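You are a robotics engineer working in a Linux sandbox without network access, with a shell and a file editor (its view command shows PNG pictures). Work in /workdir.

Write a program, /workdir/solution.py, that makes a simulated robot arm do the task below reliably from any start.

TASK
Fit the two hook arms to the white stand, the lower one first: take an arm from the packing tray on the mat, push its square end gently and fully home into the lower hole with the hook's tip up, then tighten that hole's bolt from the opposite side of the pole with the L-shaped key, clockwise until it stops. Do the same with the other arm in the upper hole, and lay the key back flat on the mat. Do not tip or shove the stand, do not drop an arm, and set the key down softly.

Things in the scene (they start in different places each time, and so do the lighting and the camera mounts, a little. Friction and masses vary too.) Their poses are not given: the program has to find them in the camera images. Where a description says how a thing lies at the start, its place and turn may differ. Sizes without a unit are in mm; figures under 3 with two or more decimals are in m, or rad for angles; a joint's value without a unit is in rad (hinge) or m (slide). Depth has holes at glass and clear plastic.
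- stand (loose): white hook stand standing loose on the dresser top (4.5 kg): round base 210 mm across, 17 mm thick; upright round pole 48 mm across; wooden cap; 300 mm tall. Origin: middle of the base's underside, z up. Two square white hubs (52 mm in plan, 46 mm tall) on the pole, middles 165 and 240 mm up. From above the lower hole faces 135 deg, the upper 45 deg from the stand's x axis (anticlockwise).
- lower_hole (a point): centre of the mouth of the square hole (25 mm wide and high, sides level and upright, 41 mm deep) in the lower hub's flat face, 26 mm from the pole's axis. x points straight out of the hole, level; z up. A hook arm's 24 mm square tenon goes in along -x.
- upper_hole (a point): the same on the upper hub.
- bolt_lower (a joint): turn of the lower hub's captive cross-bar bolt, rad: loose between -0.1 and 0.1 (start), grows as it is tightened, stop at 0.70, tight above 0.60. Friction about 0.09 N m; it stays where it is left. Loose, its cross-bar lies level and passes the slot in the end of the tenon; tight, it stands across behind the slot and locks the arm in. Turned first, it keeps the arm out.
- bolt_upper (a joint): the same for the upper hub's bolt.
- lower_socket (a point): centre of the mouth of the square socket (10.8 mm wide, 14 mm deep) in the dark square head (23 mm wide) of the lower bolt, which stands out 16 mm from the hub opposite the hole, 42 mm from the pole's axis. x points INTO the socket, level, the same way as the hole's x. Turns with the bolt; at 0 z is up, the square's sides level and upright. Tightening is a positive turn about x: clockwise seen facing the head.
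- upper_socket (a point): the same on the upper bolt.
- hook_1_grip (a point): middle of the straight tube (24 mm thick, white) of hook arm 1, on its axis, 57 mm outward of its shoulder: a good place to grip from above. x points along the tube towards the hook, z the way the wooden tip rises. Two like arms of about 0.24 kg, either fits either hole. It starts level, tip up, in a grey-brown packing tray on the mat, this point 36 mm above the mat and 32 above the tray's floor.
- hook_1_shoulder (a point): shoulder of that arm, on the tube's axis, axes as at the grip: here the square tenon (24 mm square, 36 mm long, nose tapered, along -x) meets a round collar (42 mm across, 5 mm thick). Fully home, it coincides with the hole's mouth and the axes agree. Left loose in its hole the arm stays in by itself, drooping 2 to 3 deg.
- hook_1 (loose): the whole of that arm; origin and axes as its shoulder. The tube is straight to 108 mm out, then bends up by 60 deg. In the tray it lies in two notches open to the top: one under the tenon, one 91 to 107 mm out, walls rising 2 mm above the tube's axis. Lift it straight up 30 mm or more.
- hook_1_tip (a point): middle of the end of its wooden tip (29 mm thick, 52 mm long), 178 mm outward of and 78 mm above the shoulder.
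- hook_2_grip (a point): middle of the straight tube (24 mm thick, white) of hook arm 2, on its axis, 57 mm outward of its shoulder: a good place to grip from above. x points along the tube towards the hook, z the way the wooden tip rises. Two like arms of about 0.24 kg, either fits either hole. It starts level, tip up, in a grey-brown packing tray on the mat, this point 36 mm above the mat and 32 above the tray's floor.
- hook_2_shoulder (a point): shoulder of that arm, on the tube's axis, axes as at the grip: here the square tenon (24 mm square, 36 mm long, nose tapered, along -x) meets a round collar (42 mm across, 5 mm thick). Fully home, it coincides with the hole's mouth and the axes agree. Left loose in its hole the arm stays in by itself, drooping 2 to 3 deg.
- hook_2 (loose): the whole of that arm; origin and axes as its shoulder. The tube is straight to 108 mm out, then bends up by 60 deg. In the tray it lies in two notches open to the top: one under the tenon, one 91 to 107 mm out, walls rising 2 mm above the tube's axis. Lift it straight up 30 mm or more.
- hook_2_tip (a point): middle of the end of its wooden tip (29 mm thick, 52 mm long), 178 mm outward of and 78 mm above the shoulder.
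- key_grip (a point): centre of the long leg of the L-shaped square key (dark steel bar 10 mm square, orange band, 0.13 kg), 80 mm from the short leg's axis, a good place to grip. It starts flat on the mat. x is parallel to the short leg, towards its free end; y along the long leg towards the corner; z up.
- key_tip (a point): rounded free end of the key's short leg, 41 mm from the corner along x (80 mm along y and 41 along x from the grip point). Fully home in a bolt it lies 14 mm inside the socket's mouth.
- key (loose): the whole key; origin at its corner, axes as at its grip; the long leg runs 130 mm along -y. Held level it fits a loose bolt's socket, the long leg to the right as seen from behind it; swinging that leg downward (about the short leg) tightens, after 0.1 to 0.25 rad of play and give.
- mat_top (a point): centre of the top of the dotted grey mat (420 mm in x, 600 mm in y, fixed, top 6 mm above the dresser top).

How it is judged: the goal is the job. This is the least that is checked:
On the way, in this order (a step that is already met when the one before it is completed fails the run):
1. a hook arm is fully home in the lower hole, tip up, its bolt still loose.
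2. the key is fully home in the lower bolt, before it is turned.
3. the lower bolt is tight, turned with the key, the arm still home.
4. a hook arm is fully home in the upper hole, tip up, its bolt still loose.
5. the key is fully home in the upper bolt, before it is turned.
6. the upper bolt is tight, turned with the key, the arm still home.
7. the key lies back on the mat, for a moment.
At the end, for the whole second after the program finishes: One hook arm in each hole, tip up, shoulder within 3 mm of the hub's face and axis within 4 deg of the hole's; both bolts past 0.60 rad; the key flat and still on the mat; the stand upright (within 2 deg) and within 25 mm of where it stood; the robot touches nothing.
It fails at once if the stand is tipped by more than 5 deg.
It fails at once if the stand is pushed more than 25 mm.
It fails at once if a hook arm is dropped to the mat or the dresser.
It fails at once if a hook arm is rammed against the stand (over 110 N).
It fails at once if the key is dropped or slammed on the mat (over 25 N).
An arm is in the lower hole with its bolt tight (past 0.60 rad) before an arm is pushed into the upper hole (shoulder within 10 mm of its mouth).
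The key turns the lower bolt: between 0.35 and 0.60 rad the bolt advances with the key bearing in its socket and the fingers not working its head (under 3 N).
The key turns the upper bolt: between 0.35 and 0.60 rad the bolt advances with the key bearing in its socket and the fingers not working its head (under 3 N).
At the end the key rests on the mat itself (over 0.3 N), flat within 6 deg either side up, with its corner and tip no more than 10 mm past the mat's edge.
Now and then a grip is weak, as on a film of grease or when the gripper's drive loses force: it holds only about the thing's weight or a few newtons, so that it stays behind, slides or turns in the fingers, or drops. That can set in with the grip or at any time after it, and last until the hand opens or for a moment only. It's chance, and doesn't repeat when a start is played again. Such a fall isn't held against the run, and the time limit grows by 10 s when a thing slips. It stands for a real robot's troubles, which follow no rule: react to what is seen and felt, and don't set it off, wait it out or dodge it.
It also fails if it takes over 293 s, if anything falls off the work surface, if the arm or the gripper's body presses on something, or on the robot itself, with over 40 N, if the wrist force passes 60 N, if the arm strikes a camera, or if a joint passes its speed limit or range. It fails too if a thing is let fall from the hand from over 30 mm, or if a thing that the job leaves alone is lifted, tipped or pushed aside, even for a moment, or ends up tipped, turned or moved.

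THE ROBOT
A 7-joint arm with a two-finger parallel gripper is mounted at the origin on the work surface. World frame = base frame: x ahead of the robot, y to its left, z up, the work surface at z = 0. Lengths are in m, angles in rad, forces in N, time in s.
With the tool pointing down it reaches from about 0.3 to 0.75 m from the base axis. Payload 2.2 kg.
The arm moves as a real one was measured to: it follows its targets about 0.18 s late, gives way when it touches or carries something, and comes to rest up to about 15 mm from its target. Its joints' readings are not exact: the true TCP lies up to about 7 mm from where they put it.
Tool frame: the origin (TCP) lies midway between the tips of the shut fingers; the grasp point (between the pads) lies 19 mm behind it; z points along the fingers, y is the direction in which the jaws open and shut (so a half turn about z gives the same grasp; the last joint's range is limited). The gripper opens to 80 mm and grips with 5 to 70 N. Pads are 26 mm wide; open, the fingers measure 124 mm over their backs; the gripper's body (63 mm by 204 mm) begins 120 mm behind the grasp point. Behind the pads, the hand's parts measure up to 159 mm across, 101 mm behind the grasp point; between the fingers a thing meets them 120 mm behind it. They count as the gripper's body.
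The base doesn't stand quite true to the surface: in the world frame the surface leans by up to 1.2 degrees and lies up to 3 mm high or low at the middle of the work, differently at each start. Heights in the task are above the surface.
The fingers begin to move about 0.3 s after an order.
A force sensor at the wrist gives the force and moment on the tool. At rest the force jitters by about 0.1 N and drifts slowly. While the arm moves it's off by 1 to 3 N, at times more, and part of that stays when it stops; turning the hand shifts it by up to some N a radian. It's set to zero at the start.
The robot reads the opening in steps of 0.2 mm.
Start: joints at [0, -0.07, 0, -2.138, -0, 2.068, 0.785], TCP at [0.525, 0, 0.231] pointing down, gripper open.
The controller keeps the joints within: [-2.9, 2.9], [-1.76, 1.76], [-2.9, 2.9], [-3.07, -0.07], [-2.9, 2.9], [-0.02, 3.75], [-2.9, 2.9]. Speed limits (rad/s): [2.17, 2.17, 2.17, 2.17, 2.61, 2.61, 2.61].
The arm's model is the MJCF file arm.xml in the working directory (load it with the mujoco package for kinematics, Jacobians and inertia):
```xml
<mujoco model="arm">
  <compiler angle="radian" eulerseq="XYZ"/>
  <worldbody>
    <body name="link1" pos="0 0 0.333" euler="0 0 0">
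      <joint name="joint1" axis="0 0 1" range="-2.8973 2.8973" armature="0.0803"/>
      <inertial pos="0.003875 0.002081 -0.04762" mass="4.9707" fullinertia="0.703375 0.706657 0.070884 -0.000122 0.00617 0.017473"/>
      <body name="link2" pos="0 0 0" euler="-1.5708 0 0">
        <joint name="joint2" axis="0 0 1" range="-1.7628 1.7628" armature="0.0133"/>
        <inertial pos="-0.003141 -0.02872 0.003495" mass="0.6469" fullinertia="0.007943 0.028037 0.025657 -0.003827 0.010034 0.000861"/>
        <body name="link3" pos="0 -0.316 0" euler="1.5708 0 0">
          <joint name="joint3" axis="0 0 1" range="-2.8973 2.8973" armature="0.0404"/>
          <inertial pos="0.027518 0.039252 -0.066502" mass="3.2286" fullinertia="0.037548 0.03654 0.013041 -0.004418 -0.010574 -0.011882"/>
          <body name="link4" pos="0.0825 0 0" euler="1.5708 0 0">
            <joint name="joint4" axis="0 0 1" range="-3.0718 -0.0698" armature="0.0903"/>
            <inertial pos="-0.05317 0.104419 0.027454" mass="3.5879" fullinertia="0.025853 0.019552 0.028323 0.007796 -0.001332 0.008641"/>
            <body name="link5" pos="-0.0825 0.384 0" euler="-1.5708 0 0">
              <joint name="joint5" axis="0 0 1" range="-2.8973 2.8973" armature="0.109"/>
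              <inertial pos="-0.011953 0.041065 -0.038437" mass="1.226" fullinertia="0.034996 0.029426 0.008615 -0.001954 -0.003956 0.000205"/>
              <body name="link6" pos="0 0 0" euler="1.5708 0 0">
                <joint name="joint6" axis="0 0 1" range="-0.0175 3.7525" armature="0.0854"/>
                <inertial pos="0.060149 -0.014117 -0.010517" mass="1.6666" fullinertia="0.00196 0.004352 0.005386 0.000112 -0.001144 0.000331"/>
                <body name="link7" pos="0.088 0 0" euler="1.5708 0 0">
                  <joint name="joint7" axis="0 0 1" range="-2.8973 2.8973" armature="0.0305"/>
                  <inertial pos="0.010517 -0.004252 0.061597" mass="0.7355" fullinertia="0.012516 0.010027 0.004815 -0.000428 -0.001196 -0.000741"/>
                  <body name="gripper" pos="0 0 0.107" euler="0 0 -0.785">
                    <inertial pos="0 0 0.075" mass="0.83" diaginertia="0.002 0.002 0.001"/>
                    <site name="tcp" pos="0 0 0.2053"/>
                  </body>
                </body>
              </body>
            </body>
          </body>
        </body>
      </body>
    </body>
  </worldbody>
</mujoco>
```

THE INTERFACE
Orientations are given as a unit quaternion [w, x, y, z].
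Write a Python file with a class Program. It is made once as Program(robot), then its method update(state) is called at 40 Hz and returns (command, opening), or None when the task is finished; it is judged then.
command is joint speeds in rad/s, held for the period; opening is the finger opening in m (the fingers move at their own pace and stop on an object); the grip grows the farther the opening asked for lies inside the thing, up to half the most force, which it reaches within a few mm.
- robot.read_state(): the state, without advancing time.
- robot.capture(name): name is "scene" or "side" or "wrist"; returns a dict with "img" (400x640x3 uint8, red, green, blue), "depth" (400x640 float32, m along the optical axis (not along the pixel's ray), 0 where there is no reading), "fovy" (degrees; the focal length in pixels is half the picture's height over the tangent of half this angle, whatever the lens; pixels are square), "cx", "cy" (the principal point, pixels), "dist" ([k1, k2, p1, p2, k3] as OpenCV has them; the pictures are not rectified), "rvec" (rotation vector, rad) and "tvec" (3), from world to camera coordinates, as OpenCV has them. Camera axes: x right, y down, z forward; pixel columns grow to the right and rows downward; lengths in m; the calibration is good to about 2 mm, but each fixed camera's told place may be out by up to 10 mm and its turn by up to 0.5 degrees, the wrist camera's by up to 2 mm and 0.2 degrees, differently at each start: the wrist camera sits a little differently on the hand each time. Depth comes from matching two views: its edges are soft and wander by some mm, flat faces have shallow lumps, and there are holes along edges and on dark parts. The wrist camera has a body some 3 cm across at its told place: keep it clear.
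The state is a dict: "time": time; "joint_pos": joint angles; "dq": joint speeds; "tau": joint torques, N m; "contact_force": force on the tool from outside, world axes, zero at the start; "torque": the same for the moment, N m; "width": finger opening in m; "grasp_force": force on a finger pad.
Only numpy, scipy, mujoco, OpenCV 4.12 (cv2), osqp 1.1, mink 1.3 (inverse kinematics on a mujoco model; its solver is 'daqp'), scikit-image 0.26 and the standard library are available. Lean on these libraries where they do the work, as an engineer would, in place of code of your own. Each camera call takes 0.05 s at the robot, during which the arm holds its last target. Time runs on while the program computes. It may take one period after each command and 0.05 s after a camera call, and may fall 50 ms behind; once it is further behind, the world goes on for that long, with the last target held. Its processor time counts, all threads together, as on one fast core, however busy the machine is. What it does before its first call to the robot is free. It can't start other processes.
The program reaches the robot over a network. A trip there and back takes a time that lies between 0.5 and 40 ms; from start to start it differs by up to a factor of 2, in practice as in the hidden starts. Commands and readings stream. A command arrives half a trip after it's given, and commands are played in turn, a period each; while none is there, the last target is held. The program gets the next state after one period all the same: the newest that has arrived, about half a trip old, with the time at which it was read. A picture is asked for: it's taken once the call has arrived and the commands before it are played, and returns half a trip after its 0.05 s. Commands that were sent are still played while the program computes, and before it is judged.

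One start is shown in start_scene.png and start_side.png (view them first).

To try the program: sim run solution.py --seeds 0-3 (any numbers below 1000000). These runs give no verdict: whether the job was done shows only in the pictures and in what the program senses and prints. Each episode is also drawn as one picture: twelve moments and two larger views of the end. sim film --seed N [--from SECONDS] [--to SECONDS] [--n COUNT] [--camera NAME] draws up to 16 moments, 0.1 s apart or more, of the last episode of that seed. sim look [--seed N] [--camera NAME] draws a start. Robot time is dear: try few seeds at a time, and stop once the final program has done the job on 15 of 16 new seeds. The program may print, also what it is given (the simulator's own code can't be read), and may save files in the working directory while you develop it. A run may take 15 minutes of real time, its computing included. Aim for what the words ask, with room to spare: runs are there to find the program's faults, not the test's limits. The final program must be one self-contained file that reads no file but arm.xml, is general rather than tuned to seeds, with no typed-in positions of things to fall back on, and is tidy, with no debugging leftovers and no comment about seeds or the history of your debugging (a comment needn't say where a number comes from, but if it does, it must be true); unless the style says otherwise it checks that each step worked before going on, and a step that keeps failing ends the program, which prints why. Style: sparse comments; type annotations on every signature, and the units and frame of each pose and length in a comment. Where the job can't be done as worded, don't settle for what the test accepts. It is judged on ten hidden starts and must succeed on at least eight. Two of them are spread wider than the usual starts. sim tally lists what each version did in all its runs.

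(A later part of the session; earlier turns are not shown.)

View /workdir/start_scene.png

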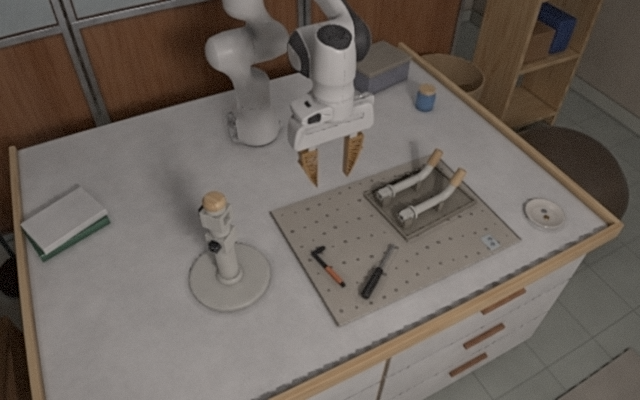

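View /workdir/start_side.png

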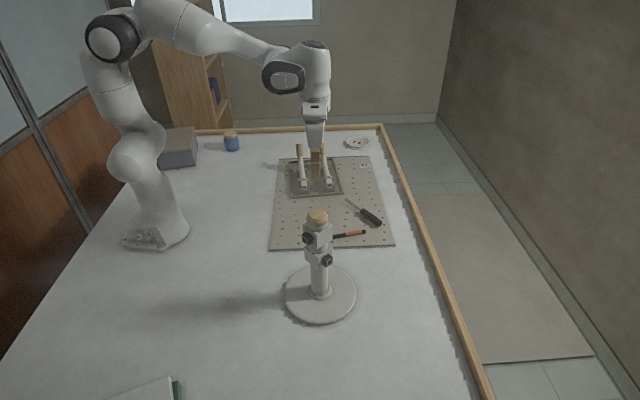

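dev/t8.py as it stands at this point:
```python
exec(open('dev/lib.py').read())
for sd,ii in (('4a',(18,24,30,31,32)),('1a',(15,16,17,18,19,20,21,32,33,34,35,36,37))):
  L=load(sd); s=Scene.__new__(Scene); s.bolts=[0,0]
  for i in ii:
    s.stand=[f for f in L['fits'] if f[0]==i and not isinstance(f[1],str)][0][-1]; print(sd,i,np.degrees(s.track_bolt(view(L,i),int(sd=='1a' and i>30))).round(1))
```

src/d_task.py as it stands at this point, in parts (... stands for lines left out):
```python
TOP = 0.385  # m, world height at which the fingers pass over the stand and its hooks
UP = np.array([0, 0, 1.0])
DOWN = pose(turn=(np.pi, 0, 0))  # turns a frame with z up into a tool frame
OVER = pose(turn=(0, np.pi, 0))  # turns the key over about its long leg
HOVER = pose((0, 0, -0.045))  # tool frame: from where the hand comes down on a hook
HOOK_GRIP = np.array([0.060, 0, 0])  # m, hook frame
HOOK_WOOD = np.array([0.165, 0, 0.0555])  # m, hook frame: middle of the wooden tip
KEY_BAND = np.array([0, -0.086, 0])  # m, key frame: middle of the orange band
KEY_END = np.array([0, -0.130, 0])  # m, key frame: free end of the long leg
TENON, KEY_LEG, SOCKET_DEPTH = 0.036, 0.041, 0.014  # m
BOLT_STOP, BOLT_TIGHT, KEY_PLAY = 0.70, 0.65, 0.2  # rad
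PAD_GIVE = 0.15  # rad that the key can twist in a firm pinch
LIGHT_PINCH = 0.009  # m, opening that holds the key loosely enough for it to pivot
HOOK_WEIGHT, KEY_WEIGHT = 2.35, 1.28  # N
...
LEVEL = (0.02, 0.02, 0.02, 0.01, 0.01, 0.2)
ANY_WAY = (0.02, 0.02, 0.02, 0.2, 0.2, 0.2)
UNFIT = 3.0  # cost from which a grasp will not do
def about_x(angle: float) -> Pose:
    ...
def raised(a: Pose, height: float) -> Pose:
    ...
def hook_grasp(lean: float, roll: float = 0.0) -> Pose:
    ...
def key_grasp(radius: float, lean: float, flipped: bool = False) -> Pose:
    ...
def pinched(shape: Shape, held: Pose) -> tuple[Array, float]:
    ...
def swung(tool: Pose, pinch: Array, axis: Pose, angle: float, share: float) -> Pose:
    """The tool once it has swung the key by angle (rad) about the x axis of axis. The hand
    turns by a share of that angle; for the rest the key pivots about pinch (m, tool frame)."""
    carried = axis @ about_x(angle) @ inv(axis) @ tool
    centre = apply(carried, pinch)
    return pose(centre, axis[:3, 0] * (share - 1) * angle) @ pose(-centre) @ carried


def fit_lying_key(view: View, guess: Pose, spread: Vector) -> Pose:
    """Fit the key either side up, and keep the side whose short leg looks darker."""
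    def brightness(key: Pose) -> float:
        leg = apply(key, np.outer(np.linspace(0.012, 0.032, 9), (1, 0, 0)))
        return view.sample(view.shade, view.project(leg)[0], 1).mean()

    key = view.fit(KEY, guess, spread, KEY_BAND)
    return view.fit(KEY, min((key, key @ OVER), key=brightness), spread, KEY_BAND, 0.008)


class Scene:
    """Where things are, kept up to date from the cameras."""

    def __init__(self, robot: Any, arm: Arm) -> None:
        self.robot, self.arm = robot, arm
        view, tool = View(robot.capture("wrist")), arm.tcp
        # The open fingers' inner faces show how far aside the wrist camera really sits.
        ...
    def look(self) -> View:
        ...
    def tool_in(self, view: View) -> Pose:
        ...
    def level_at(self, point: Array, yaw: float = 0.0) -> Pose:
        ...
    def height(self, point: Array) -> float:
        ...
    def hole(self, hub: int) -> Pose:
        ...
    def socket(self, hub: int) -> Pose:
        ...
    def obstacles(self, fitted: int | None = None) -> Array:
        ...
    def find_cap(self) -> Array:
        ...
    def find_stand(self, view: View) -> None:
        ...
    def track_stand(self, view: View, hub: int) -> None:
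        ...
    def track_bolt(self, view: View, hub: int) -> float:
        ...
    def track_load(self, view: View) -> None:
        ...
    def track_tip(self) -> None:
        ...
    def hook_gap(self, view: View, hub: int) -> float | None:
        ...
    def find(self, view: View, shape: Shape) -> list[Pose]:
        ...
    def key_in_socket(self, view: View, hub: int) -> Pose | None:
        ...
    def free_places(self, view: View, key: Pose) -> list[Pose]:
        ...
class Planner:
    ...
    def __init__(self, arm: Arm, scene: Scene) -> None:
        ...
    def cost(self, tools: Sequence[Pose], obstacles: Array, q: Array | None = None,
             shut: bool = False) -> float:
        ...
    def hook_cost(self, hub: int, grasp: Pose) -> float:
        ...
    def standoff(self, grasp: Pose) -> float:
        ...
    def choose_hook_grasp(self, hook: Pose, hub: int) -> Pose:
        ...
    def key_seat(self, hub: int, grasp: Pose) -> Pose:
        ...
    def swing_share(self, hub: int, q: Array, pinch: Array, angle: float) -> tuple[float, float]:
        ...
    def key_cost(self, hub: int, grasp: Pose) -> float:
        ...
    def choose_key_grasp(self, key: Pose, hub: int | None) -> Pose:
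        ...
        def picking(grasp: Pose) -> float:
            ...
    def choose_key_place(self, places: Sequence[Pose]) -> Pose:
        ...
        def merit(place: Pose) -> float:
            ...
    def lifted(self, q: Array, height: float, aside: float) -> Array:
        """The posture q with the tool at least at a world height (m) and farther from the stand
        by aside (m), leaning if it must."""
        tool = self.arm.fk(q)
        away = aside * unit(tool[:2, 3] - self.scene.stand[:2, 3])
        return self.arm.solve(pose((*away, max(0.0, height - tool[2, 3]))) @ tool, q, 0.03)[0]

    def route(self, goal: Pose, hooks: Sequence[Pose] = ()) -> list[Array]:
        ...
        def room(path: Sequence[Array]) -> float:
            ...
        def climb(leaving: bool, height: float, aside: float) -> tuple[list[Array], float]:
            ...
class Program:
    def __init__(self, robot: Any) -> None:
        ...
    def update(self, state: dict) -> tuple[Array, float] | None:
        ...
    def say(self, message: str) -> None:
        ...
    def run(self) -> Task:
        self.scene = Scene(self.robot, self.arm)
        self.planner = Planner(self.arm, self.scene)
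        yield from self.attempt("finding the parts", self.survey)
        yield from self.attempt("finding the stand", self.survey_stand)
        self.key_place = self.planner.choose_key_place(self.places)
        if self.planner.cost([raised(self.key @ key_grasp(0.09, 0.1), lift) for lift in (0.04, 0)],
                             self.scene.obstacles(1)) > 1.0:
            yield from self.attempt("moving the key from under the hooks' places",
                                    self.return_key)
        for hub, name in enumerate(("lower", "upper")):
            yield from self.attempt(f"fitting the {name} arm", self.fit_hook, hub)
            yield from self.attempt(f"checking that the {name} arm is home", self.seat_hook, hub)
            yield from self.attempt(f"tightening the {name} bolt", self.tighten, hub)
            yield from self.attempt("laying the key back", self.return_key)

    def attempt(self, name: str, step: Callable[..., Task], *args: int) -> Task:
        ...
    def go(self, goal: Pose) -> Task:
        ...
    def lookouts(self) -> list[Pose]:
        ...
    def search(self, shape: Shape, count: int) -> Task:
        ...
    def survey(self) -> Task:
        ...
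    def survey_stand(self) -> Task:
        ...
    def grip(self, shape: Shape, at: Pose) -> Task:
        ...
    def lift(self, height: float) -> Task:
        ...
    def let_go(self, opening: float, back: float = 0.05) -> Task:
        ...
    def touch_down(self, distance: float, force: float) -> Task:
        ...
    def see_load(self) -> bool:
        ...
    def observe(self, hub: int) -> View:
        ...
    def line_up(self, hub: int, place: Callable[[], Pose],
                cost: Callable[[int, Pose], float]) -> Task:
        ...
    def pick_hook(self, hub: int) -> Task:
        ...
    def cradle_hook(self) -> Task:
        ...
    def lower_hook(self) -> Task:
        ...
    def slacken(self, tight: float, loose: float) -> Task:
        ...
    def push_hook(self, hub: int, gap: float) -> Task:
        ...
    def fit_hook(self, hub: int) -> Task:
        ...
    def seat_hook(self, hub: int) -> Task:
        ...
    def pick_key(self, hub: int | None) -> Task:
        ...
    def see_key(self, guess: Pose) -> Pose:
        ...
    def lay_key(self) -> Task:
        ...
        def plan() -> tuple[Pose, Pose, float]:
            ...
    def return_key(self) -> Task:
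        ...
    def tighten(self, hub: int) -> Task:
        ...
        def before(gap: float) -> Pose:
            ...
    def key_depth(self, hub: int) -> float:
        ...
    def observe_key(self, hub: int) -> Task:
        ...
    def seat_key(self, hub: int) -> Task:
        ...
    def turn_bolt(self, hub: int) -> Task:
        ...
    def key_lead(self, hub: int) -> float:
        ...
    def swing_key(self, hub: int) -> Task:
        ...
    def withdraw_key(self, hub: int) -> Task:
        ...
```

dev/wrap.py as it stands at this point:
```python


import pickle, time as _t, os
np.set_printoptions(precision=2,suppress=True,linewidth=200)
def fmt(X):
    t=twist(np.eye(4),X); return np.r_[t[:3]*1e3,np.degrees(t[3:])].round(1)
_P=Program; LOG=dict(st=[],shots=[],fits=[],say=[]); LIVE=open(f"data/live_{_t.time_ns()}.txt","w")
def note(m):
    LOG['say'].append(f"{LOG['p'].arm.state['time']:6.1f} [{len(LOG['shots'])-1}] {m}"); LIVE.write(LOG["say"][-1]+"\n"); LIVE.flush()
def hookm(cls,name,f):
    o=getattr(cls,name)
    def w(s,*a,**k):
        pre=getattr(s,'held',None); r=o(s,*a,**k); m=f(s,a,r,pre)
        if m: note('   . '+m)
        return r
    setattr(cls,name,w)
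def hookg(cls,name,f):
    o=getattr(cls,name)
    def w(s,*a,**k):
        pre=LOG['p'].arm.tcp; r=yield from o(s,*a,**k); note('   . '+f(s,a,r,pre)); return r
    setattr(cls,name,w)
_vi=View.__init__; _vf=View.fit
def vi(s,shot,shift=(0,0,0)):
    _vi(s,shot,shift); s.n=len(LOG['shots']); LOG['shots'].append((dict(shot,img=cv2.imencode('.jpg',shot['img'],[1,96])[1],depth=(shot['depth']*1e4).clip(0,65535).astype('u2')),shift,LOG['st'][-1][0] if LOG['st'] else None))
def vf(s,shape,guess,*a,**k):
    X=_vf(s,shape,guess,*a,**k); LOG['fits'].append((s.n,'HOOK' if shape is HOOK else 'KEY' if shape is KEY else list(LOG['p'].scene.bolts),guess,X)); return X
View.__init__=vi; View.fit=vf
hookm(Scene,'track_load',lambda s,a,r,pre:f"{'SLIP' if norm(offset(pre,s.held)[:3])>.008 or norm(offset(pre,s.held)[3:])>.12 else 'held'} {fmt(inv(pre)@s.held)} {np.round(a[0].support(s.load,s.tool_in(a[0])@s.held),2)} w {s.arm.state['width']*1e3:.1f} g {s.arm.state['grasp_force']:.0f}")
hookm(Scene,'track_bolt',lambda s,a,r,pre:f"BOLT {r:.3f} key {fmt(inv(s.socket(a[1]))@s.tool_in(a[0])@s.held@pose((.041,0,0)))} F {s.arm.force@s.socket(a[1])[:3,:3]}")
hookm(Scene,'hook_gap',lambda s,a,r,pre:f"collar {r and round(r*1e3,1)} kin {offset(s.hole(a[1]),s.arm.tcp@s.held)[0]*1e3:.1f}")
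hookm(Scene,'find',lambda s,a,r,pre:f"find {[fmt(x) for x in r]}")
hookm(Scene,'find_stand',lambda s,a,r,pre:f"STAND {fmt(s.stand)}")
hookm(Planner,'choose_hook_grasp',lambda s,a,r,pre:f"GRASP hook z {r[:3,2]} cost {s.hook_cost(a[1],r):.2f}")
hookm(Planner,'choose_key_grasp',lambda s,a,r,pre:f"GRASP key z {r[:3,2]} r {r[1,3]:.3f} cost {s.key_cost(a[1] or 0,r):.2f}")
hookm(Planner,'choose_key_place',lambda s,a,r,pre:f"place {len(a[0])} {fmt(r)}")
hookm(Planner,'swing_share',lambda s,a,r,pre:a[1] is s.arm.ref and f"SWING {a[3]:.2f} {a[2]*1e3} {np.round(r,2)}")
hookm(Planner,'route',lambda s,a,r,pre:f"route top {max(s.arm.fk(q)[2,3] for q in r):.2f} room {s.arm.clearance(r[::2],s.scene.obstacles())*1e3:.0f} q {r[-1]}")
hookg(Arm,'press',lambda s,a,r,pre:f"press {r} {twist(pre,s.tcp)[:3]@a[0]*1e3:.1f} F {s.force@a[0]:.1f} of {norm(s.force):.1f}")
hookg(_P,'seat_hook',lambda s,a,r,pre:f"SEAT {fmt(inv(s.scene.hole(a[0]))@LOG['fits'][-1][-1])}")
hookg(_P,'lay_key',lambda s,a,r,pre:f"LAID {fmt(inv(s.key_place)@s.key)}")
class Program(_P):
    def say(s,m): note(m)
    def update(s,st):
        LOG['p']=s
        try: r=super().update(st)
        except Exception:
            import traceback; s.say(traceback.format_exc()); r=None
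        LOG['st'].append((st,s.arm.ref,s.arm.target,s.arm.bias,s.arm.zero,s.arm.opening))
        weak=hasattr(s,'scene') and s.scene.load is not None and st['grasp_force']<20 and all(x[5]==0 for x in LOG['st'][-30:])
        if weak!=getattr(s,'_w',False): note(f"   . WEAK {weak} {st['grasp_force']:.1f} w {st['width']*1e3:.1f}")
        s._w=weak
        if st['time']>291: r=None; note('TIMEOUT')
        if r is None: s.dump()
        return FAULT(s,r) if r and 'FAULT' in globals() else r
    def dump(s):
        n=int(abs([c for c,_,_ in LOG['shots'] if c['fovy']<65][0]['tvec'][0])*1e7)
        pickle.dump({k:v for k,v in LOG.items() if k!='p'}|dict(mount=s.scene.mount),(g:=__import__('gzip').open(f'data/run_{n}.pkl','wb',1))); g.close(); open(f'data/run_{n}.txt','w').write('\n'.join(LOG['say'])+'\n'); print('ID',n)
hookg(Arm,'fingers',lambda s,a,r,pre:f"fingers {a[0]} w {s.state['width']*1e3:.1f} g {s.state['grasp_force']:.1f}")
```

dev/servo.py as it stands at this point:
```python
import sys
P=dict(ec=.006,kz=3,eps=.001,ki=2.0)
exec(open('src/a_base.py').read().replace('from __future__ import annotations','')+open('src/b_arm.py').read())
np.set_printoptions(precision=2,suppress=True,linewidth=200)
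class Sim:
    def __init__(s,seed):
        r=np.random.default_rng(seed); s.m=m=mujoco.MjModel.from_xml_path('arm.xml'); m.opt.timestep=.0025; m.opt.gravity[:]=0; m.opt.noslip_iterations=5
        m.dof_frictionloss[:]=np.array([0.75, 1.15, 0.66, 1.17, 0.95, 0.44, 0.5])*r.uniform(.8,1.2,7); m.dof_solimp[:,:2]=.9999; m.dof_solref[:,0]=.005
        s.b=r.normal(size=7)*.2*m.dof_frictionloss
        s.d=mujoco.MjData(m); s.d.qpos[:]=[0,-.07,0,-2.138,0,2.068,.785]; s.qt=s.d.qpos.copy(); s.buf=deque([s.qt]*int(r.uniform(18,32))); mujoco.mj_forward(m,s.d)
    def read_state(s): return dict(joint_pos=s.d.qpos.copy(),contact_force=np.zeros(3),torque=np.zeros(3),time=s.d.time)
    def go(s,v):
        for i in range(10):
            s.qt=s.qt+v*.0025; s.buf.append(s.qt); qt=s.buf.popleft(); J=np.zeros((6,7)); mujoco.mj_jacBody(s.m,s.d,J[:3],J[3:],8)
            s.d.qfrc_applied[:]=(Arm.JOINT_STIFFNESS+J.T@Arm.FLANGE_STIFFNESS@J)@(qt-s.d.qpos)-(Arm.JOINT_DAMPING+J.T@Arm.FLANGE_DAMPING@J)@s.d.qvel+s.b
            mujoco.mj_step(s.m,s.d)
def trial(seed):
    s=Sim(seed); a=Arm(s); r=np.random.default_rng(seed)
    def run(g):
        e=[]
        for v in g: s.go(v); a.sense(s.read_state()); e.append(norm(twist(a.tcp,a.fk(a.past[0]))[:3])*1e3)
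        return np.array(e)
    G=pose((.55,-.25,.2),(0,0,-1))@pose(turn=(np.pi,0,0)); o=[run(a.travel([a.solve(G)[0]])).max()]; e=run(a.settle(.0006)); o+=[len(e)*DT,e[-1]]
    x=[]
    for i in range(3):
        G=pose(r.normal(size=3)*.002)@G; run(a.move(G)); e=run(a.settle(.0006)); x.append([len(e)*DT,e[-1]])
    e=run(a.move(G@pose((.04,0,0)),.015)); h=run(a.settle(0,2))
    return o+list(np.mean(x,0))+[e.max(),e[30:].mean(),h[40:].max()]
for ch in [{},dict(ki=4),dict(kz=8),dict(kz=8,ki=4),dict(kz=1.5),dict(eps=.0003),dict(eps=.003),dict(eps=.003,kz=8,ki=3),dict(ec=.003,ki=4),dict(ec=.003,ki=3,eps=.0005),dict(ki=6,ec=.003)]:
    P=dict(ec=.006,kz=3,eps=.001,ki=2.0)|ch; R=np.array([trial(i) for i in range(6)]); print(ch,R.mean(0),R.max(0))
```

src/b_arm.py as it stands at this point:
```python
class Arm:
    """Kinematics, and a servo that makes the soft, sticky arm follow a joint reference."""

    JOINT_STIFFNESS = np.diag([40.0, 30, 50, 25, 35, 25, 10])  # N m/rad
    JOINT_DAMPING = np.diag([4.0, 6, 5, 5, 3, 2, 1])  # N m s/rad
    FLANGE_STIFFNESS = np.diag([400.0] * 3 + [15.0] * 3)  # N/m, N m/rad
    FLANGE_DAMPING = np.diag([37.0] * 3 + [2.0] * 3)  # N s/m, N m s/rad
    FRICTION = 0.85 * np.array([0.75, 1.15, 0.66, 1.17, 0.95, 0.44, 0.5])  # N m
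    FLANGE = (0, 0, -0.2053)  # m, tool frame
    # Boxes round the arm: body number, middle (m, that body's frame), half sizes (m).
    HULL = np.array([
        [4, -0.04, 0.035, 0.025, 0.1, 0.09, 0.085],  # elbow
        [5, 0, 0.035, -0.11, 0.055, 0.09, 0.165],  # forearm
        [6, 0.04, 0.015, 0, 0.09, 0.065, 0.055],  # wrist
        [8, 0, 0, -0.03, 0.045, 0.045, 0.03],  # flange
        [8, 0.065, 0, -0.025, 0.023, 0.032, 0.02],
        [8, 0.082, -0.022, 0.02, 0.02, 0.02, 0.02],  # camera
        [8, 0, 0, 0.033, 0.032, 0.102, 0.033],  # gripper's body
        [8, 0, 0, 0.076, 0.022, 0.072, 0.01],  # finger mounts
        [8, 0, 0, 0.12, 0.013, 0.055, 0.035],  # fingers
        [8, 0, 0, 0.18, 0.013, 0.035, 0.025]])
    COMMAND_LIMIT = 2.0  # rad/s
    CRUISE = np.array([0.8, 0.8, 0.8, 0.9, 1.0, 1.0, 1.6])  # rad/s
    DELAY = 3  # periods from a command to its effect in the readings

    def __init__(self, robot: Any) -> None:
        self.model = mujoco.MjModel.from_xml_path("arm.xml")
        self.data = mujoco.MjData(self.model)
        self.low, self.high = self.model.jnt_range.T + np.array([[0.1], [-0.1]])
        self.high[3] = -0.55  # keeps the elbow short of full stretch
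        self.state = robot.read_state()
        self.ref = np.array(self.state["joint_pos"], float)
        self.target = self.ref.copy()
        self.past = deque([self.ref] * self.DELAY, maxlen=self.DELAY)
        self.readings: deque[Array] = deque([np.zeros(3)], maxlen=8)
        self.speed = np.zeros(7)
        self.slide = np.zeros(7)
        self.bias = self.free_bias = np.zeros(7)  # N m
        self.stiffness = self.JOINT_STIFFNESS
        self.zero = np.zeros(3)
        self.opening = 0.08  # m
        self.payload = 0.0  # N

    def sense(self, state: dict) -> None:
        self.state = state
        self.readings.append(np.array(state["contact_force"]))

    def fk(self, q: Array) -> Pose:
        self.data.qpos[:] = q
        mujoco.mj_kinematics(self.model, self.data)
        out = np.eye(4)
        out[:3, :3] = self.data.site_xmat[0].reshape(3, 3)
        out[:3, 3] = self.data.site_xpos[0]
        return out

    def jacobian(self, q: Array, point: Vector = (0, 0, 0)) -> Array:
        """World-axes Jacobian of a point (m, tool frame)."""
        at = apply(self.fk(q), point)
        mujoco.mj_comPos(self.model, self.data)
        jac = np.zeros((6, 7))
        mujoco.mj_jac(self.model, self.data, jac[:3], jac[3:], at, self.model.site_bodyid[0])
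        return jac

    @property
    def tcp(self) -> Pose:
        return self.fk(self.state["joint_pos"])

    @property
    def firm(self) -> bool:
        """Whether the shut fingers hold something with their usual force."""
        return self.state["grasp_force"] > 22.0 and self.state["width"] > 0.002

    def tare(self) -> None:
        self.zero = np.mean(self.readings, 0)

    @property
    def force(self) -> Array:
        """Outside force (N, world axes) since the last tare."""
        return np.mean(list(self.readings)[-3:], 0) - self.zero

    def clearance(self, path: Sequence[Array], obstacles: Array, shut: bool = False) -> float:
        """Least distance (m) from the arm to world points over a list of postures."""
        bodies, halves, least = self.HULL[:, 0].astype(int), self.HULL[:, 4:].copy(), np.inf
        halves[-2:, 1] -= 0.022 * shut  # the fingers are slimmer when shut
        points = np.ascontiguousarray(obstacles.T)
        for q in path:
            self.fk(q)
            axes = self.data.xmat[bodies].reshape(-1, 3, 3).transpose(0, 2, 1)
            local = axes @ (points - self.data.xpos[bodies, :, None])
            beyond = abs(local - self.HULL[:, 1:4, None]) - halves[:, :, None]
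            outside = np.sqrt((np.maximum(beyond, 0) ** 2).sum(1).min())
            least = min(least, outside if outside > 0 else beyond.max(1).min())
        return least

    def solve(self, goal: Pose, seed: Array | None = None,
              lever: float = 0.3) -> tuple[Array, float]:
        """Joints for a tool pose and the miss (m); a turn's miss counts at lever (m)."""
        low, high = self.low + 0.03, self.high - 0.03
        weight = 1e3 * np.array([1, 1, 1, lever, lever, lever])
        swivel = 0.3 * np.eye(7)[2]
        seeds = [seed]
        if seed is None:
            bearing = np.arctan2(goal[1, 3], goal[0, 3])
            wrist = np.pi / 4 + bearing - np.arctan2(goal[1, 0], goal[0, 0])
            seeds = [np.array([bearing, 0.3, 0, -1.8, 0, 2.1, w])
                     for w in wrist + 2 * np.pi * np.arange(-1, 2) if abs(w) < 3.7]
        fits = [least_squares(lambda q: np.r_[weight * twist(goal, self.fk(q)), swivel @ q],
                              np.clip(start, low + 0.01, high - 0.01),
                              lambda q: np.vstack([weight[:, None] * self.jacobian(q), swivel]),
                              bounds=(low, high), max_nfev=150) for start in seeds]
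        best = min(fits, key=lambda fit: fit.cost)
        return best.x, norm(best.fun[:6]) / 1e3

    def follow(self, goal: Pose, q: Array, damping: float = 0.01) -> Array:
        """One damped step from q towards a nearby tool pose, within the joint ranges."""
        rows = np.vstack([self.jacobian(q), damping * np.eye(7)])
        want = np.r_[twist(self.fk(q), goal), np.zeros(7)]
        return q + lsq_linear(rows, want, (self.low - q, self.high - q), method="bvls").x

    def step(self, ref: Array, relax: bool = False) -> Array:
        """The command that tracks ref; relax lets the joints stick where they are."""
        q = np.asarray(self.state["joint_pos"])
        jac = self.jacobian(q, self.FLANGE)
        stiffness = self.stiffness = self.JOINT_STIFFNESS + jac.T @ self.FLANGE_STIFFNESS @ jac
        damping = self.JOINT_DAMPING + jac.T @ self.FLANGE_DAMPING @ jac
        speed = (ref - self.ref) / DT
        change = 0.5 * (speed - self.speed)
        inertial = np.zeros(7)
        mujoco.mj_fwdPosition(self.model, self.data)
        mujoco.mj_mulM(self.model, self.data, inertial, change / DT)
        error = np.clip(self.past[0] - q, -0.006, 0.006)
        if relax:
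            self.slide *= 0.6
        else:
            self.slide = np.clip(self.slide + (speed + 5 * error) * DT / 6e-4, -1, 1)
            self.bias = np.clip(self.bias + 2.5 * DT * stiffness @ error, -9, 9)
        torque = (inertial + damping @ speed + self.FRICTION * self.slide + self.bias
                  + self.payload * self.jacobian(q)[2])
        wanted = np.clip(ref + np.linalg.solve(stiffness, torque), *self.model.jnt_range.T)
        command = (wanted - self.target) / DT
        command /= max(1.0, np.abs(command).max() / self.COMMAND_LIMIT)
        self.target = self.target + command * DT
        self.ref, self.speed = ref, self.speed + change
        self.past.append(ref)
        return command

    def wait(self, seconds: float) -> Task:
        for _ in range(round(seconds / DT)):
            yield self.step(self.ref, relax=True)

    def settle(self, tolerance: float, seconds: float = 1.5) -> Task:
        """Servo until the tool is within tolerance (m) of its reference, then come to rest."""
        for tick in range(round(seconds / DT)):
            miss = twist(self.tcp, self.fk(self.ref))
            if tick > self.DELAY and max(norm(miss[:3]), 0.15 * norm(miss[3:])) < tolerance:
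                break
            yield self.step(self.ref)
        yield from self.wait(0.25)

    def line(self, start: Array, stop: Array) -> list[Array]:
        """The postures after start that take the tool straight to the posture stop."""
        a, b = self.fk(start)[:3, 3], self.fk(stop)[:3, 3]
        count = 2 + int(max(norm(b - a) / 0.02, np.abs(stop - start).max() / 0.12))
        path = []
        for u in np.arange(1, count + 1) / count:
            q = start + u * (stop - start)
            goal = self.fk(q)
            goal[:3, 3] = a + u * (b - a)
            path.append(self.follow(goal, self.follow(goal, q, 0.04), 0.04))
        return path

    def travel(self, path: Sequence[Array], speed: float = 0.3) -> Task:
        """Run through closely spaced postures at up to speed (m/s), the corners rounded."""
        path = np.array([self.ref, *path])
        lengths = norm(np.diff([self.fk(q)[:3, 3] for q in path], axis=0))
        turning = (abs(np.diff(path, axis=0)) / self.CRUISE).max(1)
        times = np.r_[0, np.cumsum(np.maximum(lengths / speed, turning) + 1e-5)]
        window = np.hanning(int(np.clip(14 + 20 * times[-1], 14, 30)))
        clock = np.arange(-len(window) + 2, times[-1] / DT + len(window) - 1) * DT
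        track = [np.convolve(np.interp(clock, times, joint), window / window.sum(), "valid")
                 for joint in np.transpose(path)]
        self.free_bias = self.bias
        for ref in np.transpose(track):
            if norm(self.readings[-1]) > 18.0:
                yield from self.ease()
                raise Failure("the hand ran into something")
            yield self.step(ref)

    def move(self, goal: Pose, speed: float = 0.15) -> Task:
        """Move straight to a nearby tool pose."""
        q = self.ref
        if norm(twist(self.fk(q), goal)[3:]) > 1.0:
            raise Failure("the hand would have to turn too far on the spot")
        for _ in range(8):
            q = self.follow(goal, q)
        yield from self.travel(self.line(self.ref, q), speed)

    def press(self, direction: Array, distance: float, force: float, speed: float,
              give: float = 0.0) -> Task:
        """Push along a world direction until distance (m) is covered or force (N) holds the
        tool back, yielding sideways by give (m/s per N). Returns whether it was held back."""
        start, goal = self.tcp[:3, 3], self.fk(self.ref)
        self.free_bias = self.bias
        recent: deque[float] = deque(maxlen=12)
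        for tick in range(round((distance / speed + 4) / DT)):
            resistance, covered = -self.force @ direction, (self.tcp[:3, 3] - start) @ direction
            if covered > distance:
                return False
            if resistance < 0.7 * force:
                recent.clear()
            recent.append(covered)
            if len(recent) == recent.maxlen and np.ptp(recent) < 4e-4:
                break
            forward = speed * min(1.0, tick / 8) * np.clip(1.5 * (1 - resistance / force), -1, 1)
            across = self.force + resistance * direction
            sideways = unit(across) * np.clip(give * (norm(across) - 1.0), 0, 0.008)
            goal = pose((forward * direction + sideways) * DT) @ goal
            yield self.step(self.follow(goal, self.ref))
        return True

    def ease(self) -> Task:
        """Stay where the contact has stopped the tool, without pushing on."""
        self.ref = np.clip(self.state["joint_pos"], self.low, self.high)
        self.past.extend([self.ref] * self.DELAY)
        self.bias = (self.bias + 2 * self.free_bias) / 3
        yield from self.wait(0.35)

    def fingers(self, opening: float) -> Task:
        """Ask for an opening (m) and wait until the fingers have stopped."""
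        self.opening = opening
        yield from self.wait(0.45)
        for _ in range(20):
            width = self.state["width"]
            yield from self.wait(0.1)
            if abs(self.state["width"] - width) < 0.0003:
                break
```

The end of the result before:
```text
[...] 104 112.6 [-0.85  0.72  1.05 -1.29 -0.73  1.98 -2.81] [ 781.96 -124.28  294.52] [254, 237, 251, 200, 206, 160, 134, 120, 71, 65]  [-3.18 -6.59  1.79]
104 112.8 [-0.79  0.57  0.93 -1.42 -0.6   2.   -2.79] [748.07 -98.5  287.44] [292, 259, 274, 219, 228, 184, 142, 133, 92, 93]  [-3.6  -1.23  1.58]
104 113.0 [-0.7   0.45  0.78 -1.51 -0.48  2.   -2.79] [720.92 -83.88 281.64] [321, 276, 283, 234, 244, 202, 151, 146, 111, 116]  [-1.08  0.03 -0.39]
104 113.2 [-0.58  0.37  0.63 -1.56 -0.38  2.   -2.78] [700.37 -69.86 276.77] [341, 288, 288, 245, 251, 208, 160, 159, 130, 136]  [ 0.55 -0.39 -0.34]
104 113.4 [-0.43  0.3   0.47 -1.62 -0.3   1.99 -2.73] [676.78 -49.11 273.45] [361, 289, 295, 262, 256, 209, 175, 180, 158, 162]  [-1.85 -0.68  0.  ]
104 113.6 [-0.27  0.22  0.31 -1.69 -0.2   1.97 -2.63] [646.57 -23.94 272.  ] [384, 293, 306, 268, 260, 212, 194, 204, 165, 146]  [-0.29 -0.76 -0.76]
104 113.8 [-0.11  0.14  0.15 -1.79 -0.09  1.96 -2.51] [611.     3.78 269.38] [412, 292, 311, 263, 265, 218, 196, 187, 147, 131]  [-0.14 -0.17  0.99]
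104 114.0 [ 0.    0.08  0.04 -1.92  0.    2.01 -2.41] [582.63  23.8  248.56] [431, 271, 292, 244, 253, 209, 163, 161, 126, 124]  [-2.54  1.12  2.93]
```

```bash
cd /workdir && cat > dev/t21.py <<'E'
exec(open('dev/lib.py').read())
for sd,t0,t1 in((103,102,134),(104,140,157)):
    L=load(sd); a=mkarm(L)
    for x in L['st'][::30]:
        if t0<x[0]['time']<t1:
            q=np.array(x[0]['joint_pos']); print(sd,round(x[0]['time'],1),q,a.fk(q)[:3,3],a.fk(q)[:3,2])
E
python dev/t21.py
```

```text
103 103.7 [ 0.23  0.56 -0.74 -1.32  0.09  1.66  2.71] [ 0.6  -0.27  0.27] [-0.2  -0.21 -0.96]
103 104.5 [ 0.02  0.56 -0.48 -1.06 -0.04  1.46  2.74] [ 0.61 -0.27  0.34] [-0.21 -0.22 -0.95]
103 105.2 [-0.1   0.32 -0.32 -1.25  0.02  1.59  2.57] [ 0.61 -0.25  0.39] [-0.   -0.08 -1.  ]
103 106.0 [ 0.04 -0.13 -0.56 -1.94  0.48  2.04  1.92] [ 0.57 -0.2   0.39] [ 0.44  0.29 -0.85]
103 106.7 [ 0.09 -0.54 -0.89 -2.58  0.94  2.33  1.22] [ 0.47 -0.21  0.31] [ 0.78  0.43 -0.46]
103 107.5 [ 0.56 -0.74 -1.12 -2.7   1.7   2.64  0.65] [ 0.53 -0.13  0.3 ] [ 0.92  0.36 -0.16]
103 108.2 [ 0.7  -0.72 -0.93 -2.68  2.46  2.64  0.34] [ 0.58 -0.03  0.37] [ 0.96  0.28 -0.02]
103 109.0 [ 0.26 -0.57 -0.37 -2.66  2.81  2.67  0.51] [ 0.58 -0.02  0.4 ] [ 0.99  0.11 -0.08]
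103 109.7 [-0.23 -0.46  0.23 -2.51  2.81  2.9   0.93] [ 0.6  -0.01  0.39] [ 0.97  0.03 -0.26]
103 110.5 [ 0.05 -0.33  0.12 -2.26  2.47  3.3   1.38] [0.61 0.02 0.4 ] [ 0.89  0.03 -0.46]
103 111.2 [ 0.65 -0.27 -0.43 -2.09  2.6   3.53  1.22] [0.6  0.03 0.39] [ 0.81  0.06 -0.59]
103 112.0 [ 0.66 -0.17 -0.35 -2.14  2.35  3.55  1.54] [0.61 0.04 0.34] [ 0.77 -0.01 -0.64]
103 112.7 [ 0.52 -0.11 -0.12 -2.4   1.6   3.5   2.39] [0.61 0.05 0.28] [ 0.77 -0.05 -0.63]
103 113.5 [ 0.44  0.12 -0.14 -2.32  1.79  3.3   2.19] [0.61 0.05 0.15] [ 0.63  0.02 -0.78]
103 114.2 [ 0.15  0.24  0.   -2.38  1.3   3.13  2.6 ] [0.6  0.01 0.07] [ 0.49  0.09 -0.87]
103 115.0 [-0.01  0.24  0.   -2.38  1.47  3.04  2.29] [ 0.58 -0.06  0.06] [ 0.49  0.1  -0.87]
103 115.8 [-0.03  0.33  0.02 -2.32  1.68  3.06  2.08] [ 0.58 -0.06  0.02] [ 0.48  0.09 -0.87]
103 116.6 [-0.03  0.35  0.03 -2.29  1.74  3.07  2.01] [ 0.58 -0.06  0.02] [ 0.49  0.08 -0.87]
103 117.3 [-0.03  0.35  0.03 -2.3   1.74  3.07  2.01] [ 0.58 -0.06  0.02] [ 0.49  0.08 -0.87]
103 118.1 [-0.03  0.35  0.03 -2.3   1.77  3.06  1.99] [ 0.58 -0.06  0.02] [ 0.49  0.08 -0.87]
103 118.8 [-0.03  0.37  0.02 -2.28  1.81  3.06  1.95] [ 0.58 -0.06  0.01] [ 0.49  0.08 -0.87]
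103 119.6 [-0.02  0.37  0.02 -2.28  1.82  3.06  1.93] [ 0.58 -0.06  0.01] [ 0.49  0.08 -0.87]
103 120.3 [-0.02  0.37  0.02 -2.28  1.82  3.06  1.93] [ 0.58 -0.06  0.01] [ 0.49  0.08 -0.87]
103 121.1 [-0.02  0.37  0.02 -2.28  1.82  3.06  1.93] [ 0.58 -0.06  0.01] [ 0.49  0.08 -0.87]
103 121.8 [-0.03  0.37  0.02 -2.28  1.81  3.06  1.95] [ 0.58 -0.06  0.01] [ 0.49  0.08 -0.87]
103 122.6 [-0.06  0.27  0.06 -2.36  1.55  3.07  2.21] [ 0.58 -0.06  0.04] [ 0.49  0.08 -0.87]
103 123.8 [-0.04  0.25  0.05 -2.36  1.62  3.09  2.14] [ 0.58 -0.06  0.05] [ 0.5   0.07 -0.86]
103 124.5 [ 0.25  0.13 -0.23 -2.28  2.34  3.2   1.41] [ 0.59 -0.07  0.13] [ 0.64 -0.05 -0.77]
103 125.2 [ 0.13 -0.05 -0.07 -2.29  2.17  3.32  1.54] [ 0.6  -0.09  0.23] [ 0.72 -0.11 -0.69]
103 126.0 [ 0.1  -0.24  0.02 -2.33  2.2   3.41  1.6 ] [ 0.58 -0.07  0.31] [ 0.78 -0.13 -0.62]
103 126.8 [ 0.63 -0.32 -0.58 -2.12  2.67  3.57  0.99] [ 0.58 -0.06  0.37] [ 0.78 -0.03 -0.63]
103 127.5 [ 0.34 -0.36 -0.32 -2.22  2.51  3.47  0.81] [ 0.58 -0.09  0.39] [ 0.83 -0.09 -0.55]
103 128.2 [-0.27 -0.42  0.21 -2.38  2.4   3.25  0.62] [ 0.57 -0.12  0.39] [ 0.88 -0.18 -0.45]
103 129.0 [-0.63 -0.51  0.4  -2.52  2.67  2.95 -0.24] [ 0.56 -0.16  0.38] [ 0.92 -0.23 -0.31]
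103 129.8 [-0.22 -0.53 -0.15 -2.57  2.8   2.89 -1.3 ] [ 0.54 -0.2   0.39] [ 0.94 -0.24 -0.23]
103 130.5 [-0.02 -0.53 -0.46 -2.51  2.39  2.91 -1.97] [ 0.53 -0.27  0.4 ] [ 0.95 -0.2  -0.24]
103 131.2 [-0.07 -0.44 -0.47 -2.45  1.63  2.92 -2.05] [ 0.53 -0.32  0.4 ] [ 0.91 -0.15 -0.39]
103 132.0 [-0.35 -0.31 -0.3  -2.35  0.87  2.78 -2.02] [ 0.53 -0.37  0.39] [ 0.77 -0.17 -0.61]
103 132.8 [-0.66 -0.12 -0.06 -2.05  0.12  2.49 -2.14] [ 0.51 -0.44  0.38] [ 0.45 -0.3  -0.84]
103 133.5 [-0.74  0.08  0.01 -2.14 -0.1   2.71 -2.18] [ 0.51 -0.46  0.24] [ 0.32 -0.35 -0.88]
104 141.2 [-0.76  0.81  0.05 -0.93  0.11  1.44 -1.94] [ 0.53 -0.41  0.18] [-0.13  0.3  -0.94]
104 142.0 [-0.82  0.73  0.22 -0.75 -0.01  1.28 -1.82] [ 0.53 -0.41  0.31] [-0.08  0.23 -0.97]
104 142.7 [-0.85  0.34  0.35 -1.41 -0.19  1.69 -1.47] [ 0.53 -0.37  0.31] [-0.07 -0.05 -1.  ]
104 143.5 [-0.86 -0.14  0.61 -2.06 -0.4   2.06 -0.9 ] [ 0.52 -0.23  0.32] [ 0.03 -0.44 -0.9 ]
104 144.2 [-0.58 -0.45  0.75 -2.47 -0.46  2.18 -0.48] [ 0.47 -0.06  0.27] [ 0.17 -0.61 -0.77]
104 145.0 [-0.67 -0.61  0.99 -2.79 -1.21  2.42  0.28] [ 0.47 -0.09  0.25] [ 0.51 -0.8  -0.33]
104 145.7 [-0.92 -0.84  1.24 -2.93 -1.97  2.59  0.98] [ 0.47 -0.12  0.25] [ 0.75 -0.65 -0.09]
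104 146.5 [-0.79 -0.72  0.85 -2.87 -2.69  2.53  1.14] [ 0.52 -0.11  0.32] [ 0.92 -0.4  -0.06]
104 147.2 [-0.24 -0.47  0.27 -2.78 -2.82  2.61  0.81] [ 0.55 -0.03  0.29] [ 0.96 -0.19 -0.22]
104 148.0 [ 0.3  -0.44 -0.32 -2.64 -2.8   2.87  0.51] [0.56 0.01 0.29] [ 0.92 -0.03 -0.39]
104 148.7 [ 0.02 -0.31 -0.15 -2.35 -2.5   3.31  0.08] [0.58 0.01 0.33] [ 0.83  0.03 -0.56]
104 149.5 [-0.56 -0.25  0.42 -2.23 -2.51  3.5   0.13] [0.58 0.03 0.31] [ 0.75  0.03 -0.66]
104 150.2 [-0.78 -0.18  0.64 -2.15 -2.55  3.59  0.17] [0.58 0.03 0.29] [ 0.69  0.06 -0.73]
104 151.0 [-0.52 -0.12  0.23 -2.4  -1.81  3.53 -0.73] [0.58 0.03 0.26] [ 0.71  0.16 -0.68]
104 151.7 [-0.51 -0.01  0.22 -2.55 -1.31  3.45 -1.27] [0.58 0.01 0.18] [ 0.66  0.11 -0.74]
104 152.5 [-0.07  0.19 -0.08 -2.45 -1.29  3.24 -1.2 ] [0.58 0.02 0.08] [ 0.51  0.01 -0.86]
104 153.2 [-0.06  0.23 -0.01 -2.47 -0.86  3.13 -1.6 ] [0.58 0.02 0.05] [ 0.41 -0.04 -0.91]
104 154.0 [-0.02  0.26 -0.06 -2.46 -0.92  3.16 -1.55] [0.57 0.03 0.04] [ 0.41 -0.03 -0.91]
104 154.8 [ 0.1   0.34 -0.2  -2.41 -1.06  3.21 -1.4 ] [0.58 0.03 0.02] [ 0.41 -0.04 -0.91]
104 155.5 [ 0.1   0.34 -0.2  -2.41 -1.07  3.21 -1.39] [0.58 0.02 0.02] [ 0.41 -0.04 -0.91]
104 156.3 [ 0.13  0.35 -0.23 -2.41 -1.09  3.22 -1.37] [0.58 0.02 0.01] [ 0.41 -0.04 -0.91]
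```

```bash
cd /workdir && cat > dev/t22.py <<'E'
exec(open('dev/lib.py').read())
import re
from multiprocessing import Pool
def job(sd):
    L=load(sd); a,s,p,key,pl=mkscene(L); T=np.array([x[0]['time'] for x in L['st']]); H=s.hooks; out=[]; prev=None; tot=0
    for l in open(f'data/s{sd}.txt'):
        if 'fitting the' in l and 'ok' in l: s.fitted+=1
        if 'GRASP hook' in l: s.hooks=s.hooks[1:]
        m=re.search(r'route.*q \[(.*)\]',l)
        if m:
            t=float(l.split()[0]); a.ref=L['st'][np.searchsorted(T,t)][1]; q=np.array(m[1].split(),float)
            if a.ref[5]>2.9: a.ref=a.solve(a.fk(a.ref))[0]
            r=np.array(p.route(a.fk(q))); c=a.clearance(r,s.obstacles())
            d=np.maximum(norm(np.diff([a.fk(x)[:3,3] for x in r],axis=0))/.3,(abs(np.diff(r,axis=0))/a.CRUISE).max(1)).sum()
            out.append(f"{d:.1f}/{c*1e3:.0f}"); tot+=d
    return f"{sd} {tot:.0f}: "+' '.join(out)
print('\n'.join(Pool(4).map(job,[4,*range(100,108)])))
E
python dev/t22.py; python - <<'E'
exec(open('dev/rep.py').read())
cut('src/b_arm.py','    def solve','        seeds = [seed]','''    def solve(self, goal: Pose, seed: Array | None = None, lever: float = 0.3,
              bend: float = np.inf) -> tuple[Array, float]:
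        """Joints for a tool pose and the miss (m); a turn's miss counts at lever (m).
        Joint 6 stays under bend (rad)."""
        low, high = self.low + 0.03, self.high - 0.03
        high[5] = min(high[5], bend)
        weight = 1e3 * np.array([1, 1, 1, lever, lever, lever])
        swivel = np.diag([0, 0, 0.3, 0, 0.12, 0, 0])
''')
rep('src/d_task.py','''        by aside (m), leaning if it must."""
''','''        by aside (m), leaning if it must. On the way up the wrist bends away from straight."""
''','''        return self.arm.solve(pose((*away, max(0.0, height - tool[2, 3]))) @ tool, q, 0.03)[0]
''','''        rise = max(0.0, height - tool[2, 3])
        return self.arm.solve(pose((*away, rise)) @ tool, q, 0.03, max(2.7, q[5] - 3 * rise))[0]
''')
cut('src/d_task.py','def fit_lying_key','class Scene','''def fit_lying_key(view: View, guess: Pose, spread: Vector) -> Pose:
    """Fit the key with that side up on which its short leg stands out and looks dark."""
    def merit(key: Pose) -> float:
        leg = apply(key, np.outer(np.linspace(0.012, 0.032, 9), (1, 0, 0)))
        confirmed, through = view.support(KEY, key)
        return confirmed - through - 0.2 * view.sample(view.shade, view.project(leg)[0], 1).mean()

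    key = view.fit(KEY, guess, spread, KEY_BAND)
    return view.fit(KEY, max((key, key @ OVER), key=merit), spread, KEY_BAND, 0.008)


''')
E
echo; python dev/t22.py; python - <<'E'
exec(open('dev/lib.py').read())
for sd in(2,8,9,100,101,102,103):
    L=load(sd); a,s,p,key,pl=mkscene(L); F=L['fits']; o=[]
    for f,g in zip(F,F[1:]):
        if f[0]==g[0] and f[1]=='KEY'==g[1] and np.allclose(f[3][:3,3],g[2][:3,3]) and f[3][2,3]<.03:
            v=view(L,f[0]).without_floor(s.level_at(apply(f[3],KEY_BAND)))
            def merit(k):
                c,t=v.support(KEY,k); return c-t-.2*v.sample(v.shade,v.project(apply(k, np.outer(np.linspace(0.012, 0.032, 9), (1, 0, 0))))[0],1).mean()
            o.append((f[0],round(float((merit(f[3])-merit(f[3]@OVER))*np.sign(f[3][2,2])),2)))
    print(sd,o)
E
```

```text
4 41: 0.8/182 1.4/86 3.4/39 3.4/45 3.1/16 4.6/38 5.3/22 3.7/46 2.3/46 5.2/3 3.5/50 4.1/27
100 70: 0.8/201 1.5/90 4.4/39 2.8/45 3.1/16 4.1/27 4.1/27 8.9/37 3.0/47 0.7/48 3.7/48 2.4/44 5.1/0 3.5/52 4.0/33 7.6/33 3.0/48 0.7/51 3.6/9 2.9/10
101 45: 0.8/168 1.4/84 2.6/69 1.0/80 2.1/33 3.4/42 2.9/12 4.0/25 4.2/26 3.6/37 2.1/43 4.8/15 3.3/53 3.7/34 3.3/10 1.9/9
102 47: 0.8/198 1.6/85 5.2/37 3.1/48 3.3/17 4.9/27 4.7/37 3.8/33 2.2/47 5.1/24 3.1/54 3.8/33 3.7/9 2.2/10
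103 71: 0.8/192 1.5/86 5.1/38 3.1/44 3.1/15 4.5/24 4.1/27 4.0/36 1.9/44 11.6/15 9.8/29 10.8/32 9.2/10 1.7/10
104 48: 0.8/216 1.5/93 3.4/37 3.4/43 3.9/17 4.5/34 4.9/20 3.7/55 2.7/45 3.7/-13 3.3/30 4.0/35 8.3/7
105 44: 0.8/181 1.4/77 3.8/40 2.5/46 3.1/15 4.0/27 5.4/35 3.9/30 2.1/47 4.6/15 3.0/41 3.9/40 3.7/11 1.9/10
106 43: 0.8/170 1.4/81 3.3/40 3.3/45 3.2/16 4.3/26 3.9/33 3.9/39 2.0/47 4.9/15 3.0/47 3.7/40 3.8/13 1.8/9
107 45: 0.8/190 1.5/81 4.9/39 3.2/47 3.0/15 4.5/23 4.5/31 3.8/37 1.9/47 4.5/15 3.4/57 3.8/35 3.6/9 1.9/9

4 41: 0.8/182 1.4/86 3.4/39 3.4/45 3.1/16 4.6/38 5.3/22 3.7/46 2.3/46 5.2/3 3.5/50 4.1/28
100 62: 0.8/201 1.5/90 4.4/39 2.8/45 3.1/16 4.3/27 6.1/27 3.4/57 3.0/47 0.7/48 3.7/48 2.4/44 5.1/0 3.5/52 4.0/30 3.5/44 3.0/48 0.7/51 3.6/9 2.9/10
101 46: 0.8/168 1.4/84 2.6/69 1.0/80 2.1/33 3.4/42 2.9/12 4.0/25 4.3/36 4.5/37 2.1/43 4.8/15 3.3/53 3.7/34 3.3/10 1.9/9
102 48: 0.8/198 1.6/85 5.2/37 3.1/48 3.3/17 4.9/27 4.7/37 4.7/33 2.2/47 5.1/24 3.1/54 3.8/33 3.7/9 2.2/10
103 61: 0.8/192 1.5/86 5.1/38 3.1/44 3.1/15 4.5/24 4.1/27 4.0/36 1.9/44 9.1/15 3.1/14 10.2/32 8.4/10 1.7/10
104 44: 0.8/216 1.5/93 3.4/37 3.4/43 3.9/17 4.5/34 4.9/20 3.7/55 2.7/45 3.7/-13 3.3/30 4.0/35 3.8/7
105 45: 0.8/181 1.4/77 3.8/40 2.5/46 3.1/15 4.0/27 5.2/35 4.6/30 2.1/47 4.6/15 3.0/41 3.9/40 3.7/11 1.9/10
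106 43: 0.8/170 1.4/81 3.3/40 3.2/45 3.2/16 4.3/26 3.9/33 3.9/39 2.0/47 4.9/15 3.0/47 3.7/40 3.8/13 1.8/9
107 45: 0.8/190 1.5/81 4.9/39 3.2/47 3.0/15 4.5/23 4.5/31 3.8/37 1.9/47 4.5/15 3.4/57 3.8/35 3.6/9 1.9/9
2 [(3, 0.47), (16, 0.53), (19, -0.44), (20, -0.41), (21, -0.41), (24, -0.39), (25, -0.44), (35, -0.6), (47, -0.44), (57, -0.43)]
8 [(3, 0.48), (16, 0.53), (19, -0.68), (19, -0.68), (20, 0.47), (20, 0.01), (20, 0.07), (21, 0.52), (30, 0.49), (62, 0.52), (72, 0.52)]
9 [(3, 0.44), (16, 0.48), (27, 0.47), (50, -0.22)]
100 [(3, 0.45), (16, 0.37), (26, 0.43), (27, 0.41), (28, 0.29), (31, 0.32), (42, 0.37), (52, 0.4), (53, 0.44), (54, 0.35), (57, 0.34)]
101 [(3, 0.4), (6, 0.47), (9, 0.48), (20, 0.48), (30, 0.32), (41, 0.48), (51, 0.34)]
102 [(3, 0.41), (16, 0.5), (25, 0.42), (36, 0.52), (46, 0.45)]
103 [(3, 0.36), (16, 0.46), (25, 0.45), (36, 0.46), (46, 0.57)]
```

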